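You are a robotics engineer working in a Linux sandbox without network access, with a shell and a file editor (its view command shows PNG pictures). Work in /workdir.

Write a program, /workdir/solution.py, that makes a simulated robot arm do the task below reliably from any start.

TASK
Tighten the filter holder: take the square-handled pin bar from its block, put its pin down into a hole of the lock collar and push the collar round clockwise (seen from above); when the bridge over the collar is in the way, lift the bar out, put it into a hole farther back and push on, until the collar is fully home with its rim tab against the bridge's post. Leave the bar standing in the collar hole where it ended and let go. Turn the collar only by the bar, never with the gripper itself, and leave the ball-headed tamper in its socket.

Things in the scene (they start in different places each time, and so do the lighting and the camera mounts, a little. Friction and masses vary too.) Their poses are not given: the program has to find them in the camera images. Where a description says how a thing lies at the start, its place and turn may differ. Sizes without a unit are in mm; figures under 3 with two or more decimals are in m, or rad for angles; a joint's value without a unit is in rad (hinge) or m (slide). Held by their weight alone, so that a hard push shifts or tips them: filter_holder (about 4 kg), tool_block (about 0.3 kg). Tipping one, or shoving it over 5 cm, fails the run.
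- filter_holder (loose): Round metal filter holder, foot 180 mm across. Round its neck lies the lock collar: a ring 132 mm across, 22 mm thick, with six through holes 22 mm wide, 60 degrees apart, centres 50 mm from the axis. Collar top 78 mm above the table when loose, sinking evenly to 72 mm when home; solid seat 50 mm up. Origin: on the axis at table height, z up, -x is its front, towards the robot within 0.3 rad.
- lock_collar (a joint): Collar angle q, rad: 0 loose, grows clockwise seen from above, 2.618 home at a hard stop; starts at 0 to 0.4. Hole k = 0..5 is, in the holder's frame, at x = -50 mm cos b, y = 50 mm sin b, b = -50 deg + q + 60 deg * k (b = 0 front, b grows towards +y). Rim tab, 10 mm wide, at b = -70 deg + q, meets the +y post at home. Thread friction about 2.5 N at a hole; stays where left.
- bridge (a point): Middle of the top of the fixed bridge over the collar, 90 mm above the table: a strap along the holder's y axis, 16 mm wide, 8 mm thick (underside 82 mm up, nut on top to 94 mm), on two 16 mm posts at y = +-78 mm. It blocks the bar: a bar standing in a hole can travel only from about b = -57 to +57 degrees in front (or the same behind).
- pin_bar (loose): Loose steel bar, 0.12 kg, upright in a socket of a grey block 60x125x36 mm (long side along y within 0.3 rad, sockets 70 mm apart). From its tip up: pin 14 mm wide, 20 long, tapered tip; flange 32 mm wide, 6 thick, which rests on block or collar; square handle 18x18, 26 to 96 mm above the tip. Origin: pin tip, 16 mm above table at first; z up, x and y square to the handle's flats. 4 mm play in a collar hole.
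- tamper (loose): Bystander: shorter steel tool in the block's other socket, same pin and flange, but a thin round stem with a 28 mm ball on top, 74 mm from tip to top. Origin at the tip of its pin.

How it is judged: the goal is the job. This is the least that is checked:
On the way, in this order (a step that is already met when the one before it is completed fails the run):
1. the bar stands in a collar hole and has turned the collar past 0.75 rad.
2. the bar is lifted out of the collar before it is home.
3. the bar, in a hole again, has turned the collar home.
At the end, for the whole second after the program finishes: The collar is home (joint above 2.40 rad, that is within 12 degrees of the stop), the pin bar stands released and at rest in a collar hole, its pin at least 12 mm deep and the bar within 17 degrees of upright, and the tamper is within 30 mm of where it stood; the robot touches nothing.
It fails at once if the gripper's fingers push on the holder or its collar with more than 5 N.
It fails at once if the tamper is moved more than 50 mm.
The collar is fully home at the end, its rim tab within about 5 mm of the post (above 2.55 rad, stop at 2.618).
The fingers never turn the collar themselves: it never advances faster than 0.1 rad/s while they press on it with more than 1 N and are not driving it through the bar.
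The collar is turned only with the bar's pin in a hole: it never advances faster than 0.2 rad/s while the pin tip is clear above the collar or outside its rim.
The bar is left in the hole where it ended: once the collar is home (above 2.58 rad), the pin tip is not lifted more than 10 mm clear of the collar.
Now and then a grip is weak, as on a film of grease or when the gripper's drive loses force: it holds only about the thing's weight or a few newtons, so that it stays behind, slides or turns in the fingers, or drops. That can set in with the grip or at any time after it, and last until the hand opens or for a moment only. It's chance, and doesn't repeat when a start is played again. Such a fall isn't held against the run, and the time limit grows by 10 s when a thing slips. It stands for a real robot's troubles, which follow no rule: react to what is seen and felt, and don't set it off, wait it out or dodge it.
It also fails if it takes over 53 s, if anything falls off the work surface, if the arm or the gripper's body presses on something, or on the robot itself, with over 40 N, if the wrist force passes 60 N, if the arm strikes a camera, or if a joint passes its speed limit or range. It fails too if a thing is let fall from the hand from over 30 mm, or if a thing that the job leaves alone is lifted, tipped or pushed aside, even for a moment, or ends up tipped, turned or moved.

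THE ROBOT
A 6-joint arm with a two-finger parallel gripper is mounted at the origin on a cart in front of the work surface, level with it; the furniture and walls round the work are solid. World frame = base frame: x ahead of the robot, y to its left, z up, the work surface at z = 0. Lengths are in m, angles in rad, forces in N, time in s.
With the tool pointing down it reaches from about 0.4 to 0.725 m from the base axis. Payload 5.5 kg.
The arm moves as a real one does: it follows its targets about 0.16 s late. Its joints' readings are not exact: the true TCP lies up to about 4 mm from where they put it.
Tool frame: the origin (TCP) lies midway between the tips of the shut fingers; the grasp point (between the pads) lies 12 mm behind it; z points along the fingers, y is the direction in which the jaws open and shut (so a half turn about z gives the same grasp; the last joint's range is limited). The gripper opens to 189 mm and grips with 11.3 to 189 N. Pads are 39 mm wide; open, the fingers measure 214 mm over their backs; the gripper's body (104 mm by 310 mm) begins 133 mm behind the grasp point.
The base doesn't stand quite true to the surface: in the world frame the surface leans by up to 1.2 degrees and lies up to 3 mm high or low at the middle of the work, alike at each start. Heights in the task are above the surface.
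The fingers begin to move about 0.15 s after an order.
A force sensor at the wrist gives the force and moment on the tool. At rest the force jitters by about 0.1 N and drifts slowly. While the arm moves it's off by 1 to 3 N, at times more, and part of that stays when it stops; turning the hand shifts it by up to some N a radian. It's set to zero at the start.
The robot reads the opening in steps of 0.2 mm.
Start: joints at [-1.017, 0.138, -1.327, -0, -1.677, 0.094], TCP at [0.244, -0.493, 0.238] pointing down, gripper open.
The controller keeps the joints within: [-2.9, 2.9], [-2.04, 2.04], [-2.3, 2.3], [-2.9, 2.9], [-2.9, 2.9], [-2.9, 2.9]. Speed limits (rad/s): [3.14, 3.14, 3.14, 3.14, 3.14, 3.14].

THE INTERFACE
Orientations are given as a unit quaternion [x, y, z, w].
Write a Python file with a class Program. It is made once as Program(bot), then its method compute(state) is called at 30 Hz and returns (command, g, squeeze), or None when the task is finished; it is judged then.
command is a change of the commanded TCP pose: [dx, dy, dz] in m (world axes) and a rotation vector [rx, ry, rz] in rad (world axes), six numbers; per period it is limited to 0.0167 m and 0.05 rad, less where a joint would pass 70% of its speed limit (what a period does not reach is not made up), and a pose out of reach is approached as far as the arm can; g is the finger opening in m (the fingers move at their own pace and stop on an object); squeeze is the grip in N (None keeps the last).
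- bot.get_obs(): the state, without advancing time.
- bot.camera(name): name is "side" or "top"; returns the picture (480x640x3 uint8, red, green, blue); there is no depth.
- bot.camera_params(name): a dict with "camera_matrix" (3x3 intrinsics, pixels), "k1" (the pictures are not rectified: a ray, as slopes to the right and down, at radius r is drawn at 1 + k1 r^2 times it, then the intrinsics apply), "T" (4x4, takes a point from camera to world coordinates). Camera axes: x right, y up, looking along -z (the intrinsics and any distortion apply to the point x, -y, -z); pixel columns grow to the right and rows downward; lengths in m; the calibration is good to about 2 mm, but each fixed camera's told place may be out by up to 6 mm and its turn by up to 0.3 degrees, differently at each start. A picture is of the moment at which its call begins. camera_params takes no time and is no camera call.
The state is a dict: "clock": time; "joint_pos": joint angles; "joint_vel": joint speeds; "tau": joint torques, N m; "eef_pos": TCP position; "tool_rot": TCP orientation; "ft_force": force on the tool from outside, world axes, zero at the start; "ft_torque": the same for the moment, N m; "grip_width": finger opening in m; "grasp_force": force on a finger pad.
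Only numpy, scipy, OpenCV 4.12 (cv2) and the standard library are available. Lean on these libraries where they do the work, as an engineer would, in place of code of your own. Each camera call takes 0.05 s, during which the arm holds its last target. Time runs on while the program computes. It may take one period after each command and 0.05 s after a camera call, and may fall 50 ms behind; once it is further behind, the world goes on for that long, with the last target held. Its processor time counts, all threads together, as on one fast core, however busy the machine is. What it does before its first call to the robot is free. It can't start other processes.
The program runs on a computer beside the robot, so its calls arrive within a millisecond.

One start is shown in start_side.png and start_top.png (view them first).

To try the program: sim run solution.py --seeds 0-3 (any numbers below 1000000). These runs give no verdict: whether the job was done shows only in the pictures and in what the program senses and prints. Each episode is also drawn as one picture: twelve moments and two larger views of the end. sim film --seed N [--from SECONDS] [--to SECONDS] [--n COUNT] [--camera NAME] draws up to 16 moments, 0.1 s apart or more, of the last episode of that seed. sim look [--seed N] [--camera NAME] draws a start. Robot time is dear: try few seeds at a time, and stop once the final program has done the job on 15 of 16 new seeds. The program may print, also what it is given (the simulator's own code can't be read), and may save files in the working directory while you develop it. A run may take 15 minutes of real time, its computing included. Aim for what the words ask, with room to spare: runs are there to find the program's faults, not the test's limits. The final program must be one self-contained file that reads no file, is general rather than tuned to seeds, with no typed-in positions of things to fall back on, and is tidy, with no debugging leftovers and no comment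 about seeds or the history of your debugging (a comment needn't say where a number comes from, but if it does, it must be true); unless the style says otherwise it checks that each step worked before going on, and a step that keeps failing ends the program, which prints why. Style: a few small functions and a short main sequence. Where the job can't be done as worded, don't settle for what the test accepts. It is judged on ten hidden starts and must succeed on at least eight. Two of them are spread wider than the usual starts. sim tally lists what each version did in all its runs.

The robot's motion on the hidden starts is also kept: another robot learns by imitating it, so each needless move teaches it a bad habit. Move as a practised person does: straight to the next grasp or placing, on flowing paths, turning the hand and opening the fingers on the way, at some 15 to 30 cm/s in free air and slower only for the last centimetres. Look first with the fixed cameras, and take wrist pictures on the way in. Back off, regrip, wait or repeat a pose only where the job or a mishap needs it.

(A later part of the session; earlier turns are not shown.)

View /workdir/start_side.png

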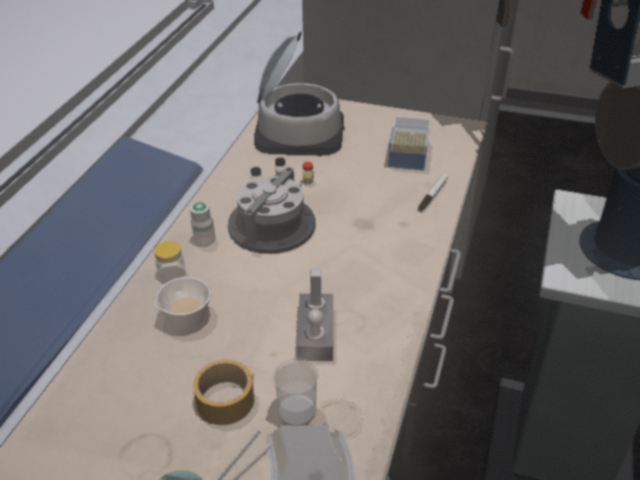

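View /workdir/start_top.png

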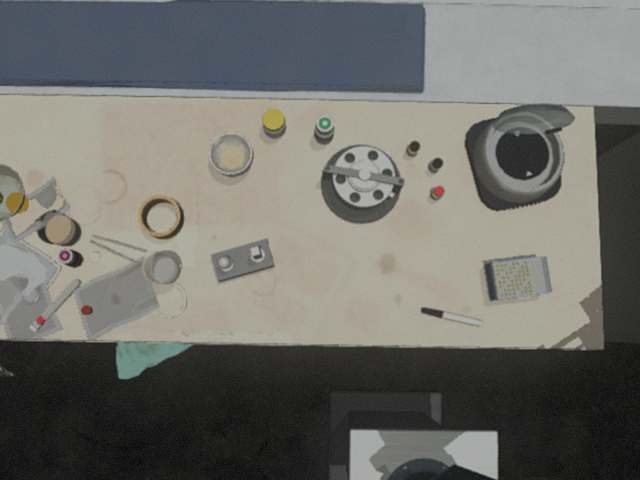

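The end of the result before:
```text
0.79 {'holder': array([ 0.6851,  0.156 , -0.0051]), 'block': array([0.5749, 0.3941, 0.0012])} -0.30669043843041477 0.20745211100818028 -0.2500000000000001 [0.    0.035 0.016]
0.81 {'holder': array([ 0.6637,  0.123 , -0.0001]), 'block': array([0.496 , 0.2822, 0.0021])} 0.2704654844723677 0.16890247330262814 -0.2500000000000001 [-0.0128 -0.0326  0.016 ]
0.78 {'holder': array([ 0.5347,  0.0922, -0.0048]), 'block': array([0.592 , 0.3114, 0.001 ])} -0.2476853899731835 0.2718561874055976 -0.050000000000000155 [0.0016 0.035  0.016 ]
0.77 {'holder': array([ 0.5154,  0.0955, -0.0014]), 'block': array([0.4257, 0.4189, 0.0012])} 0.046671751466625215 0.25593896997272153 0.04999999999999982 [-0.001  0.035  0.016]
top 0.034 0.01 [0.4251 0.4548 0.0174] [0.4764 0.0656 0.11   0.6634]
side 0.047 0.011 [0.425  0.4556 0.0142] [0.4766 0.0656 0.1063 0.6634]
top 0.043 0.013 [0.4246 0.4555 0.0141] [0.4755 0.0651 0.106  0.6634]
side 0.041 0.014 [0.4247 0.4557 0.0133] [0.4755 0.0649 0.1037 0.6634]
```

```bash
cd /workdir; cat > devtail.py <<'E'

import pickle as _pk, time as _t
np.set_printoptions(precision=2, suppress=True, linewidth=160)
class _Bot:
    def __init__(s, b): s.b, s.pics = b, []
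    def get_obs(s): return s.b.get_obs()
    def camera_params(s, n): return s.b.camera_params(n)
    def camera(s, n):
        st = s.b.get_obs(); im = s.b.camera(n); s.pics.append((n, im, s.b.camera_params(n), st)); return im
_P = Program
class Program(_P):
    def __init__(s, bot):
        s.b = _Bot(bot); s.log = []; super().__init__(s.b)
    def compute(s, st):
        r = super().compute(st)
        g, names = s.steps, []
        while g is not None and getattr(g, 'gi_frame', None): names.append(g.gi_code.co_name); g = g.gi_yieldfrom
        s.log.append(dict(st, sent=s.arm.sent.copy(), place=s.arm.place, f=s.arm.force(), where='/'.join(names[1:-1]), g=s.arm.opening, sq=s.arm.squeeze))
        if r is None:
            s.b.camera('top'); s.b.camera('side')
            name = 'data/run_%d.pkl' % (_t.time() * 1000 % 1e9)
            _pk.dump((s.log, s.b.pics), open(name, 'wb')); print('LOG', name)
        return r
E
cat > go.sh <<'E'
#!/bin/bash
# usage: go.sh seeds [extra.py]
cat solution.py $2 devtail.py > dev.py
sim run dev.py --seeds $1 > last.txt
awk '/^seed [0-9]+:/{s=$2; sub(":","",s)} /LOG/{system("mv " $2 " data/r" s ".pkl")}' last.txt
grep -v LOG last.txt | sed 's/(forces smoothed.*limit)//'
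E
chmod +x go.sh
cat > plot.py <<'E'
import pickle,sys,numpy as np
log,_=pickle.load(open(f'data/r{sys.argv[1]}.pkl','rb'))
a,b,k=(list(map(float,sys.argv[2:]))+[0,99,3][len(sys.argv)-2:])
np.set_printoptions(precision=1,suppress=True,linewidth=190,floatmode='fixed')
for l in [l for l in log if a<=l['clock']<=b][::int(k)]:
    print('%.2f'%l['clock'],l['place'][:3]*1000,'%.2f'%l['place'][3],(l['sent']-l['place'])[:3]*1000,'f',l['f'],'F',l['ft_force'],'w%.1f g%.0f'%(l['grip_width']*1000,l['grasp_force']),l['where'])
E
./go.sh 0-1; python3 plot.py 0
```

```text
seed 0: ran (19.72 s, 0.62 s of it while the program computed)
  peaks : {'wrist_N': 41.7, 'joint_speed': 0.4}
  printed:
    seat True [0.4  0.   7.85 0.  ] [-2.41 -0.29 13.16]
    push done 1.4647316391073901 [ -1.26   1.87  12.66 -28.88] [-0.33 -3.49 -2.15]
    seat True [ 0.59  0.01 10.48 -0.05] [-6.09 -1.27 29.59]
    push stop 2.622958828578133 [  0.76  -1.45  14.41 -99.47] [-10.11  -1.31   7.62]
    end True [   2.11   -0.47   14.31 -166.07]
seed 1: ran (16.82 s, 0.62 s of it while the program computed)
  peaks : {'wrist_N': 41.83, 'joint_speed': 0.5}
  printed:
    seat True [ 0.06 -0.11  5.04 -0.01] [-2.88 -2.91 18.17]
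    push weak 1.4616049243362002 [ -1.41   0.6   10.05 -31.38] [-0.97 -1.68 -1.44]
    end True [  0.4    2.74   8.11 -18.2 ]
seed 0 drawn, picture: /workdir/pics/film_7_0.png
seed 1 drawn, picture: /workdir/pics/film_7_1.png
2 run
0.00 [ 244.0 -492.7  238.0] -1.11 [ 0.1  0.0 -0.0] f [0.0 0.0 0.0] F [0.0 0.0 0.0] w188.5 g0 swing/move
0.82 [ 244.0 -492.7  238.0] -1.11 [ 5.6  1.9 -0.5] f [-0.0  0.0 -0.1] F [-0.1 -0.0 -0.1] w188.5 g0 swing/move
0.93 [ 245.3 -492.0  238.0] -1.11 [23.7  8.0 -2.5] f [-1.0 -0.5 -0.4] F [-2.5 -1.3 -0.4] w182.1 g0 swing/move
1.02 [ 254.7 -487.3  237.5] -1.10 [42.3 13.9 -4.7] f [-1.6 -0.1 -0.1] F [-2.8  0.3 -0.1] w156.1 g0 swing/move
1.12 [ 274.9 -479.5  235.2] -1.08 [48.7 17.9 -5.1] f [-0.6 -0.4 -0.0] F [-1.8 -0.3 -0.0] w126.5 g0 swing/move
1.23 [ 300.2 -469.5  232.7] -1.06 [46.9 19.7 -5.0] f [ 0.0 -0.2 -0.0] F [ 0.3 -0.3 -0.0] w96.6 g0 swing/move
1.32 [ 325.2 -458.2  230.1] -1.03 [44.0 20.8 -4.7] f [ 0.2 -0.1 -0.4] F [-0.3  0.0 -0.4] w66.6 g0 swing/move
1.43 [ 348.5 -446.3  227.8] -1.01 [42.4 22.4 -4.6] f [ 0.1 -0.1 -1.0] F [ 0.0 -0.3 -1.0] w52.0 g0 swing/move
1.52 [ 370.7 -433.6  225.5] -0.99 [41.3 24.3 -4.6] f [ 0.0 -0.1  0.3] F [-0.8  0.2  0.3] w50.3 g0 swing/move
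1.62 [ 392.3 -419.9  223.2] -0.97 [40.4 26.3 -4.7] f [ 0.0 -0.2  0.8] F [-0.2  0.3  0.8] w50.0 g0 swing/move
1.73 [ 413.3 -405.3  220.9] -0.95 [39.4 28.3 -4.7] f [ 0.0 -0.1 -0.4] F [-0.1  0.4 -0.4] w50.0 g0 swing/move
1.82 [ 433.7 -389.6  218.6] -0.92 [38.3 30.2 -4.7] f [ 0.0 -0.1  0.2] F [-0.4 -0.1  0.2] w50.0 g0 swing/move
1.93 [ 453.6 -372.9  216.3] -0.90 [37.2 32.1 -4.7] f [ 0.0 -0.1 -0.2] F [ 0.5  0.1 -0.2] w50.0 g0 swing/move
2.02 [ 472.8 -355.2  214.1] -0.88 [35.9 34.0 -4.7] f [ 0.0 -0.1 -0.5] F [-0.1  0.0 -0.5] w50.0 g0 swing/move
2.12 [ 491.4 -336.5  211.8] -0.86 [34.6 35.9 -4.7] f [ 0.0 -0.1  0.1] F [-1.2 -0.1  0.1] w50.0 g0 swing/move
2.23 [ 509.2 -316.9  209.5] -0.84 [33.1 37.6 -4.8] f [-0.0 -0.1  0.3] F [-1.2 -0.4  0.3] w50.0 g0 swing/move
2.33 [ 526.2 -296.3  207.2] -0.82 [31.6 39.3 -4.8] f [-0.0 -0.1  0.3] F [-0.5  0.3  0.3] w50.0 g0 swing/move
2.42 [ 542.4 -274.9  205.0] -0.80 [30.0 41.0 -4.8] f [-0.0 -0.1 -0.6] F [-0.7 -0.1 -0.6] w50.0 g0 swing/move
2.52 [ 557.8 -252.6  202.7] -0.77 [28.3 42.6 -4.8] f [ 0.0 -0.1  0.0] F [-1.6 -0.5  0.0] w50.0 g0 swing/move
2.62 [ 572.2 -229.5  200.4] -0.75 [26.5 44.1 -4.8] f [-0.1 -0.2 -0.1] F [-0.5 -0.7 -0.1] w50.0 g0 swing/move
2.73 [ 585.6 -205.6  198.1] -0.73 [24.7 45.6 -4.8] f [-0.0 -0.1 -1.2] F [-0.4  0.3 -1.2] w50.0 g0 swing/move
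2.83 [ 598.1 -181.0  195.9] -0.71 [22.7 46.9 -4.3] f [-0.0 -0.1  0.0] F [-1.0  0.2  0.0] w50.0 g0 swing/move
2.92 [ 609.5 -155.7  193.8] -0.69 [20.7 48.2 -3.4] f [-0.0 -0.1 -0.4] F [ 0.1 -0.5 -0.4] w50.0 g0 swing/move
3.02 [ 619.9 -129.7  192.2] -0.67 [18.6 49.4 -2.2] f [-0.1 -0.1  0.9] F [-1.1 -1.1  0.9] w50.0 g0 swing/move
3.12 [ 629.7 -103.2  191.3] -0.64 [15.8 50.6 -1.3] f [-0.1 -0.1 -0.5] F [-1.0 -0.0 -0.5] w50.0 g0 swing/move
3.23 [639.1 -76.1 190.9] -0.62 [12.3 51.6 -0.9] f [-0.1 -0.1  0.2] F [-1.1 -1.2  0.2] w50.0 g0 swing/move
3.33 [646.5 -48.3 190.8] -0.60 [ 9.5 52.4 -0.8] f [-0.1 -0.1 -0.3] F [-0.2 -1.2 -0.3] w50.0 g0 swing/move
3.42 [652.2 -20.1 190.8] -0.58 [ 7.2 53.1 -0.8] f [-0.1 -0.1  0.4] F [-1.5 -0.4  0.4] w50.0 g0 swing/move
3.52 [656.6   8.5 190.8] -0.56 [ 4.9 53.7 -0.8] f [-0.1 -0.1 -0.8] F [-0.5 -0.3 -0.8] w50.0 g0 swing/move
3.62 [659.8  37.5 190.8] -0.54 [ 2.5 54.2 -0.8] f [-0.1 -0.1 -1.0] F [-1.6 -0.6 -1.0] w50.0 g0 swing/move
3.73 [661.7  66.8 190.8] -0.52 [ 0.0 54.6 -0.8] f [-0.1 -0.1  0.0] F [-2.1 -0.5  0.0] w50.0 g0 swing/move
3.83 [662.3  96.3 190.8] -0.49 [-2.4 54.9 -0.8] f [-0.1 -0.1  0.1] F [-0.6 -0.5  0.1] w50.0 g0 swing/move
3.92 [661.5 126.0 190.9] -0.47 [-4.9 55.1 -0.9] f [-0.1 -0.1 -0.5] F [-1.7 -0.1 -0.5] w50.0 g0 swing/move
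4.03 [659.5 155.8 190.9] -0.45 [-7.4 55.0 -1.0] f [-0.1 -0.1  0.0] F [-1.7  0.3  0.0] w50.0 g0 swing/move
4.12 [656.1 185.6 190.9] -0.43 [-9.5 53.4 -2.2] f [-0.1 -0.1 -0.2] F [-1.4 -1.2 -0.2] w50.0 g0 swing/move
4.22 [651.4 214.8 190.4] -0.41 [-11.0  49.8  -4.8] f [-0.1  0.1  0.8] F [-1.3 -0.7  0.8] w50.0 g0 swing/move
4.33 [645.9 242.3 188.6] -0.39 [-12.3  47.0  -7.2] f [-0.1  0.2  0.3] F [-2.0  0.3  0.3] w50.0 g0 swing/move
4.42 [638.7 267.6 185.4] -0.37 [-13.1  46.2  -8.8] f [-0.1  0.1  0.1] F [-2.1 -0.0  0.1] w50.0 g0 swing/move
4.53 [630.2 291.8 181.4] -0.35 [-13.4  46.4 -10.0] f [-0.3 -0.2 -0.2] F [-1.8  0.3 -0.2] w50.0 g0 swing/move
4.62 [622.3 316.2 176.6] -0.33 [-15.2  46.0 -11.1] f [-0.1 -0.0  0.2] F [-1.2 -0.9  0.2] w50.0 g0 swing/move
4.72 [613.4 340.4 171.2] -0.32 [-17.0  45.6 -12.1] f [-0.1 -0.1  0.0] F [-1.5 -0.4  0.0] w50.0 g0 swing/move
4.83 [603.5 364.4 165.3] -0.30 [-18.4  44.5 -12.9] f [-0.1 -0.0 -0.6] F [-1.7 -0.4 -0.6] w50.0 g0 calibrate/wait
4.92 [592.9 387.9 158.9] -0.28 [-15.7  36.7 -11.3] f [-0.3  0.3  0.3] F [-2.0  0.4  0.3] w50.0 g0 calibrate/wait
5.08 [579.5 415.7 150.7] -0.26 [-4.5 13.3 -4.4] f [-1.0  1.3 -1.7] F [-3.8  2.3 -1.7] w50.0 g0 calibrate
5.22 [575.4 425.7 147.7] -0.25 [-0.6  3.1 -2.7] f [ 0.2 -0.5  0.6] F [-2.4  0.1 -0.2] w50.0 g0 grip/move
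5.33 [575.2 427.6 147.0] -0.25 [-0.3 -0.1 -9.1] f [ 0.1 -0.9  0.1] F [-2.7 -0.5 -0.8] w50.0 g0 grip/move
5.42 [577.5 429.7 145.9] -0.25 [ -2.6  -4.5 -20.9] f [ 0.9 -0.3  5.5] F [-1.2  0.7  4.6] w50.0 g0 grip/move
5.53 [576.7 429.0 135.1] -0.25 [ -1.7  -5.1 -22.3] f [ 0.4 -0.8  1.5] F [-2.2 -0.6  0.6] w50.0 g0 grip/move
5.62 [575.0 427.5 122.2] -0.25 [ -0.1  -3.8 -20.0] f [ 0.3 -0.8  0.5] F [-2.8 -0.1 -0.3] w50.0 g0 grip/move
5.72 [574.5 426.0 110.7] -0.25 [  0.4  -2.3 -18.8] f [ 0.4 -0.9  1.1] F [-1.9 -1.1  0.3] w50.0 g0 grip/move
5.83 [574.5 425.0 100.2] -0.25 [  0.4  -1.3 -18.6] f [ 0.4 -0.9  0.8] F [-2.1 -0.9 -0.0] w50.0 g0 grip/wait
5.92 [574.8 424.4  90.6] -0.25 [  0.1  -0.8 -17.3] f [ 0.4 -0.9  1.3] F [-1.8 -0.6  0.5] w50.0 g0 grip/wait
6.03 [575.2 424.3  82.3] -0.25 [ -0.3  -0.6 -12.5] f [ 0.4 -0.9  0.4] F [-2.1 -0.2 -0.4] w50.0 g0 grip/wait
6.12 [575.5 424.2  76.8] -0.25 [-0.6 -0.5 -7.2] f [ 0.2 -1.0  0.7] F [-2.5 -0.6 -0.1] w50.0 g0 grip/wait
6.22 [575.4 424.0  73.5] -0.25 [-0.5 -0.4 -4.0] f [ 0.4 -0.9  0.1] F [-2.4 -0.9 -0.7] w50.0 g0 grip/wait
6.33 [575.3 423.8  71.9] -0.25 [-0.4 -0.2 -2.3] f [ 0.4 -0.9  0.9] F [-2.3 -0.8  0.0] w50.0 g0 grip/wait
6.42 [575.2 423.7  71.0] -0.25 [-0.3 -0.0 -1.5] f [ 0.4 -0.9  0.4] F [-2.3 -0.4 -0.4] w35.9 g0 grip/wait
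6.53 [575.1 423.6  70.6] -0.25 [-0.2  0.0 -1.1] f [ 0.2 -1.0  5.6] F [-2.2 -1.0  4.8] w17.9 g20 grip/wait
6.62 [575.1 423.6  70.6] -0.25 [-0.2  0.0 -0.8] f [-0.2 -1.0  8.1] F [-3.1 -0.9  7.2] w17.9 g20 lift_out/move
6.72 [575.1 423.6  70.6] -0.25 [-0.2  0.0  2.8] f [-0.2 -1.0  8.2] F [-2.7 -1.0  7.4] w17.9 g20 lift_out/move
6.83 [575.1 423.6  70.6] -0.25 [-0.2  0.0 14.3] f [-0.2 -1.0  8.2] F [-2.8 -0.8  7.4] w17.9 g20 lift_out/move
6.92 [573.0 421.8  72.4] -0.25 [ 1.9  1.8 30.6] f [ 0.1 -1.1 -3.9] F [-3.4 -0.9 -4.7] w17.9 g20 lift_out/move
7.03 [572.3 421.3  84.0] -0.25 [ 2.6  2.4 39.0] f [ 0.5 -0.8 -3.4] F [-2.0 -0.7 -4.2] w17.9 g20 lift_out/wait
7.12 [573.1 421.9 101.9] -0.25 [ 1.9  1.8 37.5] f [ 0.5 -0.7  0.1] F [-2.5 -0.2 -0.7] w17.9 g20 lift_out/wait
7.22 [573.5 422.2 120.1] -0.25 [ 1.7  0.9 26.4] f [ 0.5 -0.8  1.2] F [-2.1 -0.3  0.3] w17.9 g20 swing/move
7.33 [573.8 422.3 133.8] -0.25 [ 4.2 -6.0 18.4] f [ 0.3 -0.5  1.2] F [-2.0  0.4  0.3] w17.9 g20 swing/move
7.42 [575.3 419.9 143.4] -0.24 [  9.8 -20.3  21.5] f [-0.0  0.2 -0.9] F [-3.6  2.2 -1.7] w17.9 g20 swing/move
7.53 [579.7 410.3 153.6] -0.22 [ 14.1 -32.6  22.7] f [ 0.0  0.2 -1.1] F [-3.1  2.3 -1.9] w17.9 g20 swing/move
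7.62 [586.9 393.5 165.4] -0.18 [ 15.5 -39.8  15.9] f [ 0.2 -0.2 -0.5] F [-3.2  1.0 -1.3] w17.9 g20 swing/move
7.72 [596.1 372.7 175.3] -0.14 [ 14.3 -44.0   7.3] f [-0.1 -0.8 -1.6] F [-4.1  0.1 -2.4] w17.9 g20 swing/move
7.83 [607.1 350.7 183.7] -0.09 [ 10.1 -47.0  -0.8] f [ 0.8 -0.5  1.3] F [-1.3  0.8  0.5] w17.9 g20 swing/move
7.92 [614.1 325.4 186.0] -0.04 [  9.1 -46.8  -3.2] f [ 0.5 -0.8  1.1] F [-2.4  0.6  0.3] w17.9 g20 swing/move
8.03 [619.8 299.7 186.6] 0.01 [  8.3 -46.2  -3.7] f [ 0.4 -0.9 -1.1] F [-2.6 -0.9 -1.9] w17.9 g20 swing/move
8.12 [625.6 274.6 186.7] 0.06 [  6.4 -46.7  -4.0] f [ 0.4 -0.9  0.1] F [-3.1 -0.8 -0.7] w17.9 g20 swing/move
8.22 [630.4 249.2 186.7] 0.12 [  4.7 -49.4  -5.1] f [ 0.4 -0.8  0.5] F [-2.9 -0.4 -0.3] w17.9 g20 swing/move
8.32 [634.3 222.7 186.3] 0.17 [  2.8 -51.4  -8.2] f [ 0.4 -0.7  0.6] F [-2.5 -2.2 -0.3] w17.9 g20 swing/move
8.43 [637.3 194.8 184.5] 0.23 [  0.6 -47.4 -12.3] f [ 0.4 -1.1  0.9] F [-2.7 -2.0  0.1] w17.9 g20 calibrate/wait
8.53 [639.1 168.1 180.5] 0.28 [ -1.0 -33.1 -12.1] f [ 0.4 -1.8 -0.5] F [-3.0 -2.7 -1.4] w17.9 g20 calibrate/wait
8.72 [639.9 138.2 173.3] 0.34 [-1.7 -5.3 -5.5] f [ 0.3 -1.9 -0.0] F [-2.4 -3.7 -0.9] w17.9 g20 move
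8.82 [639.5 134.7 171.3] 0.35 [-1.4 -1.8 -5.4] f [ 0.3 -1.3 -0.8] F [-3.1 -2.3 -1.6] w17.9 g20 move
8.93 [639.0 133.6 169.2] 0.36 [ -1.0  -0.7 -10.0] f [ 0.3 -1.1  0.8] F [-3.3 -2.1 -0.1] w17.9 g20 move
9.03 [638.6 133.3 164.9] 0.36 [ -0.7  -0.5 -15.4] f [-0.0  0.0  0.2] F [-3.2 -2.0  0.4] w17.9 g20 lower/move
9.12 [638.3 133.2 157.3] 0.36 [ -0.6  -0.4 -16.8] f [ 0.0  0.1 -0.3] F [-3.0 -1.7 -0.1] w17.9 g20 lower/move
9.22 [638.0 133.0 148.2] 0.36 [ -0.3  -0.2 -14.0] f [ 0.0  0.1 -2.2] F [-3.4 -2.1 -1.9] w17.9 g20 lower/move
9.32 [637.8 132.9 140.3] 0.36 [ -0.1  -0.1 -10.9] f [ 0.0  0.1 -2.1] F [-2.9 -1.6 -1.9] w17.9 g20 lower/move
9.43 [637.8 132.8 134.6] 0.36 [-0.1 -0.0 -9.7] f [-0.0  0.1 -1.2] F [-3.2 -1.7 -1.0] w17.9 g20 lower/move
9.53 [637.9 132.8 130.0] 0.36 [-0.2  0.0 -9.7] f [ 0.0  0.1 -1.6] F [-2.9 -1.7 -1.4] w17.9 g20 lower/move
9.62 [638.1 132.8 125.8] 0.36 [ -0.4  -0.0 -10.1] f [ 0.0  0.0 -1.0] F [-2.6 -1.7 -0.8] w17.9 g20 lower/move
9.72 [638.2 132.9 121.8] 0.36 [ -0.5  -0.1 -10.7] f [ 0.0  0.0 -1.7] F [-3.3 -1.9 -1.5] w17.9 g20 lower/move
9.82 [638.3 132.9 117.1] 0.36 [ -0.6  -0.1 -10.4] f [ 0.0  0.1 -1.2] F [-2.7 -1.8 -1.0] w17.9 g20 lower/move
9.93 [638.2 132.8 112.9] 0.36 [-0.3  0.1  1.4] f [-6.4 -1.6 37.8] F [-10.7  -3.9  38.0] w17.7 g70 push
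10.03 [638.3 132.8 112.7] 0.36 [-1.4  1.6  3.4] f [-4.9 -1.4 30.7] F [-9.1 -3.6 30.9] w17.7 g70 push
10.12 [637.9 132.8 112.7] 0.34 [-2.2  5.9  5.1] f [ 1.7  4.7 25.6] F [-2.7  2.2 25.8] w17.7 g70 push
10.22 [636.1 133.1 112.6] 0.29 [-1.2 10.8  5.3] f [ 0.7 -0.4  4.2] F [-2.5 -2.4  4.4] w17.7 g70 push
10.32 [634.2 136.3 112.6] 0.20 [ 0.3 13.0  5.1] f [ 3.4 -2.6  0.9] F [ 0.5 -4.0  1.1] w17.7 g70 push
10.43 [633.4 140.9 113.0] 0.10 [ 1.4 13.8  4.4] f [ 3.2 -2.9 -2.2] F [ 0.1 -3.9 -2.0] w17.7 g70 push
10.53 [633.4 146.1 113.5] -0.01 [ 2.3 14.0  3.7] f [ 2.7 -3.3 -1.1] F [-0.5 -4.3 -0.9] w17.7 g70 push
10.62 [633.6 151.3 113.3] -0.11 [ 3.5 14.0  3.6] f [ 1.0 -3.6 -0.9] F [-1.4 -4.5 -0.6] w17.7 g70 push
10.72 [634.1 156.5 113.0] -0.22 [ 4.8 13.9  3.7] f [-1.0 -3.7 -0.7] F [-3.2 -4.4 -0.4] w17.7 g70 push
10.82 [635.2 161.5 112.6] -0.33 [ 6.1 13.6  3.8] f [-3.2 -3.4 -0.8] F [-5.4 -4.4 -0.6] w17.7 g70 push
10.93 [636.7 166.4 112.2] -0.44 [ 7.3 13.3  4.0] f [-5.6 -2.7 -1.1] F [-6.9 -3.4 -0.9] w17.7 g70 push
11.03 [638.8 171.1 111.8] -0.54 [ 8.2 13.0  4.1] f [-7.6 -1.6 -0.1] F [-8.5 -2.2  0.1] w17.7 g70 push
11.12 [641.2 175.7 111.5] -0.65 [ 9.0 12.5  4.2] f [-8.9 -0.4 -0.5] F [-9.8 -0.9 -0.3] w17.7 g70 push
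11.22 [644.2 180.1 111.2] -0.76 [ 9.4 11.5  4.2] f [-9.5  0.9 -0.4] F [-9.7  0.9 -0.2] w17.7 g70 push
11.32 [647.5 184.1 111.0] -0.86 [7.8 9.5 4.4] f [-9.1  2.0 -0.5] F [-9.9  1.5 -0.3] w17.7 g70 push
11.43 [650.4 187.2 110.8] -0.94 [4.8 7.1 4.5] f [-7.0  1.8 -1.7] F [-6.7  1.1 -1.5] w17.7 g70 push
11.53 [652.0 188.9 110.8] -0.99 [3.0 5.6 4.6] f [-4.3  0.3 -2.4] F [-4.5  0.1 -2.1] w17.7 g70 push
11.62 [653.2 190.3 111.9] -1.00 [1.8 4.2 3.5] f [-1.5 -2.5 -1.7] F [-2.2 -2.5 -1.5] w17.7 g70 push
11.72 [654.2 191.7 113.5] -1.01 [0.8 2.7 1.8] f [-0.3 -3.9 -1.5] F [-0.8 -3.6 -1.3] w17.7 g70 push
11.82 [654.8 192.7 114.6] -1.01 [0.4 1.5 0.7] f [-0.1 -4.2 -1.5] F [-0.6 -3.8 -1.3] w17.7 g70 push
11.93 [655.1 193.3 115.1] -1.01 [0.2 0.7 0.2] f [-0.1 -4.0 -1.7] F [-0.8 -3.7 -1.5] w17.7 g70 push
12.03 [655.2 193.6 115.4] -1.01 [ 0.2  0.3 -0.1] f [-0.2 -3.8 -2.2] F [-0.8 -3.6 -2.0] w17.7 g70 push
12.12 [655.3 193.7 115.5] -1.01 [ 0.2  0.0 -0.2] f [-0.3 -3.5 -2.0] F [-0.6 -3.4 -1.8] w17.7 g70 push
12.22 [655.5 193.8 115.7] -1.01 [-0.3 -0.2  0.7] f [-0.6 -2.3 -2.0] F [-1.4 -1.7 -1.8] w17.9 g20 lift_out/move
12.32 [655.3 193.7 115.9] -1.01 [-1.0 -0.8  6.4] f [ 0.1 -1.7 -2.0] F [-0.6 -1.4 -1.8] w17.9 g20 lift_out/move
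12.43 [654.6 193.4 117.4] -1.00 [-1.2 -1.1 19.1] f [ 0.5  0.3 -3.3] F [-0.2  0.7 -3.1] w17.9 g20 lift_out/move
12.53 [653.1 192.9 124.2] -0.98 [ 0.1 -0.7 31.5] f [ 0.3  0.3 -4.8] F [-0.9  0.7 -4.5] w17.9 g20 lift_out/move
12.62 [652.9 192.8 139.9] -0.96 [ 0.4 -0.6 35.4] f [ 0.3  0.3 -2.2] F [-0.7  0.2 -2.0] w17.9 g20 lift_out/wait
12.72 [653.1 192.9 158.8] -0.96 [ 0.1 -0.7 29.9] f [ 0.4  0.3 -1.3] F [-0.6  0.1 -1.0] w17.9 g20 swing/move
12.82 [653.5 193.0 177.2] -0.95 [-0.6 -1.8 14.7] f [0.4 0.3 0.8] F [-0.4  0.1  1.0] w17.9 g20 swing/move
12.93 [653.4 193.0 188.3] -0.94 [-1.9 -5.4  1.7] f [0.4 0.3 1.9] F [-0.2 -0.1  2.1] w17.9 g20 swing/move
13.03 [652.6 192.2 190.1] -0.90 [-2.9 -9.7 -3.0] f [-0.0  0.5 -3.5] F [-1.0  0.1 -3.3] w17.9 g20 swing/move
13.12 [652.0 189.1 192.2] -0.82 [ -4.3 -11.9  -8.0] f [-0.0  0.3  0.7] F [-1.7  0.3  0.9] w17.9 g20 swing/move
13.22 [650.3 184.4 190.4] -0.71 [ -4.5 -12.5  -9.2] f [ 0.3  0.3 -1.2] F [-1.2 -0.0 -0.9] w17.9 g20 swing/move
13.32 [648.5 179.3 187.6] -0.59 [ -4.7 -12.6  -9.4] f [ 0.2  0.3 -1.5] F [-1.0 -0.4 -1.2] w17.9 g20 swing/move
13.43 [646.7 174.1 184.7] -0.48 [ -4.8 -12.7  -9.4] f [ 0.2  0.3 -0.7] F [-1.4  0.5 -0.5] w17.9 g20 swing/move
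13.53 [644.8 168.8 181.8] -0.36 [ -4.8 -12.7  -9.5] f [ 0.1  0.3 -1.4] F [-2.2  0.2 -1.2] w17.9 g20 swing/move
13.62 [642.9 163.5 178.8] -0.24 [ -4.9 -12.7  -9.5] f [ 0.1  0.2 -1.9] F [-2.7 -0.5 -1.7] w17.9 g20 swing/move
13.72 [641.0 158.2 175.9] -0.12 [ -4.8 -12.2 -10.1] f [ 0.1  0.2 -1.5] F [-3.2 -0.5 -1.3] w17.9 g20 move
13.82 [639.2 153.1 172.8] -0.01 [ -4.0  -9.7 -13.4] f [-0.0  0.0 -1.0] F [-3.4 -1.3 -0.7] w17.9 g20 move
13.93 [637.9 149.1 168.3] 0.08 [ -2.8  -6.1 -18.3] f [-0.1 -0.2 -0.1] F [-3.3 -2.4  0.1] w17.9 g20 move
14.03 [637.2 147.0 161.1] 0.13 [ -2.1  -4.0 -20.8] f [ 0.0  0.0 -0.4] F [-3.5 -1.9 -0.5] w17.9 g20 lower/move
14.12 [636.8 145.9 151.4] 0.14 [ -1.8  -3.0 -18.3] f [ 0.2  0.2 -1.0] F [-2.8 -1.0 -1.0] w17.9 g20 lower/move
14.22 [636.1 144.8 141.5] 0.15 [ -1.0  -1.9 -13.5] f [ 0.1  0.2 -1.9] F [-2.8 -0.9 -2.0] w17.9 g20 lower/move
14.32 [635.5 144.0 134.1] 0.15 [ -0.5  -1.0 -10.6] f [ 0.1  0.2 -1.8] F [-2.8 -1.2 -1.8] w17.9 g20 lower/move
14.43 [635.3 143.4 128.5] 0.15 [-0.3 -0.5 -9.6] f [ 0.1  0.2 -1.5] F [-3.0 -1.4 -1.5] w17.9 g20 lower/move
14.53 [635.3 143.1 123.9] 0.15 [-0.3 -0.2 -9.5] f [ 0.1  0.2 -0.7] F [-2.9 -1.2 -0.8] w17.9 g20 lower/move
14.62 [635.4 143.0 119.7] 0.15 [-0.4 -0.0 -9.9] f [ 0.1  0.2 -1.3] F [-2.9 -1.6 -1.4] w17.9 g20 lower/move
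14.72 [635.6 143.0 115.7] 0.15 [ -0.5  -0.0 -10.4] f [ 0.1  0.2 -1.0] F [-3.0 -1.5 -1.0] w17.9 g20 lower/move
14.82 [635.7 142.9 112.9] 0.15 [-0.4  0.1  1.1] f [-9.7 -1.9 50.3] F [-14.6  -3.4  50.3] w17.7 g70 push
14.93 [635.7 143.0 112.7] 0.15 [-1.2  1.8  3.1] f [-7.4 -1.7 40.7] F [-11.4  -3.4  40.6] w17.7 g70 push
15.03 [635.3 142.9 112.8] 0.13 [-1.1  6.2  4.7] f [ 2.2  5.1 23.7] F [-2.5  2.8 23.7] w17.7 g70 push
15.12 [634.0 143.4 113.5] 0.08 [ 0.5 11.1  4.3] f [ 0.2 -0.0 -1.4] F [-3.0 -1.5 -1.5] w17.7 g70 push
15.22 [633.0 146.8 114.7] -0.01 [ 2.2 13.0  2.9] f [ 0.1  0.1 -0.6] F [-2.8 -1.0 -0.6] w17.7 g70 push
15.32 [633.4 151.4 115.0] -0.11 [ 3.2 13.6  2.3] f [ 0.2 -3.5 -1.8] F [-3.1 -3.9 -1.9] w17.7 g70 push
15.43 [634.0 156.4 114.9] -0.22 [ 4.4 13.7  2.2] f [-1.0 -3.4 -0.6] F [-2.8 -3.8 -0.7] w17.7 g70 push
15.53 [635.3 161.5 114.6] -0.32 [ 5.6 13.4  2.2] f [-1.8 -3.2 -1.0] F [-4.2 -3.6 -1.1] w17.7 g70 push
15.62 [637.1 166.4 114.4] -0.43 [ 6.6 13.0  2.2] f [-2.7 -3.2  0.5] F [-3.5 -2.9  0.4] w17.7 g70 push
15.72 [639.6 171.1 114.3] -0.54 [ 7.5 12.5  2.0] f [-3.7 -3.3  3.4] F [-4.7 -3.2  3.3] w17.7 g70 push
15.82 [642.5 175.6 114.3] -0.65 [ 8.2 11.9  1.9] f [-5.2 -3.0  6.6] F [-6.3 -2.6  6.5] w17.7 g70 push
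15.93 [645.9 179.7 114.4] -0.75 [ 8.3 10.9  2.1] f [-6.2 -2.3  7.7] F [-6.7 -1.8  7.6] w17.7 g70 push
16.02 [649.4 183.5 114.5] -0.86 [6.8 9.0 2.4] f [-6.4 -1.3  8.3] F [-6.6 -1.6  8.3] w17.7 g70 push
16.12 [652.4 186.3 114.6] -0.94 [5.1 7.2 2.5] f [-5.3 -0.7  5.4] F [-5.2 -0.5  5.3] w17.7 g70 push
16.23 [654.4 188.1 114.7] -0.99 [4.3 6.3 2.4] f [-4.3 -0.5  3.0] F [-4.3 -0.5  2.9] w17.7 g70 push
16.32 [655.8 189.2 114.7] -1.03 [4.1 5.9 2.3] f [-4.2 -0.4  2.7] F [-4.4 -0.5  2.7] w17.7 g70 push
16.43 [657.1 190.1 114.7] -1.06 [4.0 5.7 2.2] f [-4.3 -0.1  2.8] F [-4.8 -0.5  2.8] w17.7 g70 push
16.52 [658.4 191.0 114.7] -1.09 [4.0 5.6 2.1] f [-4.5  0.1  3.5] F [-4.6  0.3  3.4] w17.7 g70 push
16.62 [659.7 191.8 114.7] -1.12 [4.0 5.6 2.1] f [-4.6  0.3  3.5] F [-4.6  0.2  3.5] w17.7 g70 push
16.73 [661.1 192.5 114.7] -1.15 [4.0 5.5 2.0] f [-4.7  0.4  4.0] F [-4.6  0.7  3.9] w17.7 g70 push
16.82 [661.9 193.1 114.7] -1.18 [4.5 5.6 2.2] f [-8.8 -1.0  7.1] F [-7.8 -0.7  7.0] w17.7 g70 push
16.93 [662.4 193.4 114.6] -1.21 [-1.5 -0.1  0.0] f [-11.1  -0.8   8.7] F [-10.8  -1.1   8.7] w17.7 g70 lower/wait
17.02 [661.8 193.1 114.7] -1.20 [-0.9  0.1 -0.0] f [-4.4  1.2  7.2] F [-4.4  0.8  7.2] w17.7 g70 lower/wait
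17.12 [661.4 193.0 114.6] -1.20 [-0.5  0.3  0.0] f [-2.4  1.9  8.7] F [-2.5  1.5  8.7] w17.7 g70 lower/wait
17.23 [661.2 192.9 114.6] -1.20 [0.0 0.0 0.0] f [-1.5  2.1  9.1] F [-1.6  1.6  9.0] w17.7 g70 wait
17.32 [661.2 192.9 114.5] -1.20 [0.0 0.0 0.0] f [-1.5  2.1  9.2] F [-1.6  1.9  9.1] w17.7 g70 wait
17.43 [661.2 192.8 114.4] -1.20 [0.1 0.1 0.2] f [0.5 0.3 0.4] F [-0.2 -0.2  0.3] w24.1 g0 wait
17.52 [661.1 192.7 114.1] -1.20 [0.1 0.2 2.0] f [ 0.5  0.3 -0.0] F [-0.0 -0.1 -0.1] w45.2 g0 move
17.62 [661.1 192.7 114.1] -1.20 [ 0.1  0.2 11.4] f [ 0.5  0.3 -0.0] F [ 0.2 -0.3 -0.1] w49.5 g0 move
17.73 [659.5 192.1 115.4] -1.20 [ 1.7  0.8 27.2] f [ 0.3  0.3 -4.5] F [-0.9 -0.0 -4.5] w50.0 g0 move
17.82 [658.7 191.8 127.0] -1.20 [ 2.5  1.1 34.5] f [ 0.4  0.3 -2.1] F [ 0.4 -0.3 -2.1] w50.0 g0 move
17.93 [659.9 192.2 144.9] -1.20 [ 1.3  0.7 33.7] f [ 0.6  0.4 -0.5] F [ 0.5  0.7 -0.6] w50.0 g0 wait
18.02 [660.5 192.5 163.9] -1.20 [ 0.7  0.5 24.1] f [0.5 0.3 0.5] F [-0.1 -0.0  0.5] w50.0 g0 wait
18.12 [661.0 192.6 180.2] -1.20 [0.2 0.3 9.4] f [0.4 0.3 2.2] F [-0.3 -0.0  2.1] w50.0 g0 wait
18.23 [661.3 192.8 188.3] -1.20 [-0.0  0.2  1.3] f [0.5 0.3 1.8] F [-0.1 -0.6  1.8] w50.0 g0 wait
18.32 [661.2 192.7 190.1] -1.20 [ 0.0  0.2 -0.5] f [0.4 0.3 0.4] F [ 0.3 -0.2  0.4] w50.0 g0
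```

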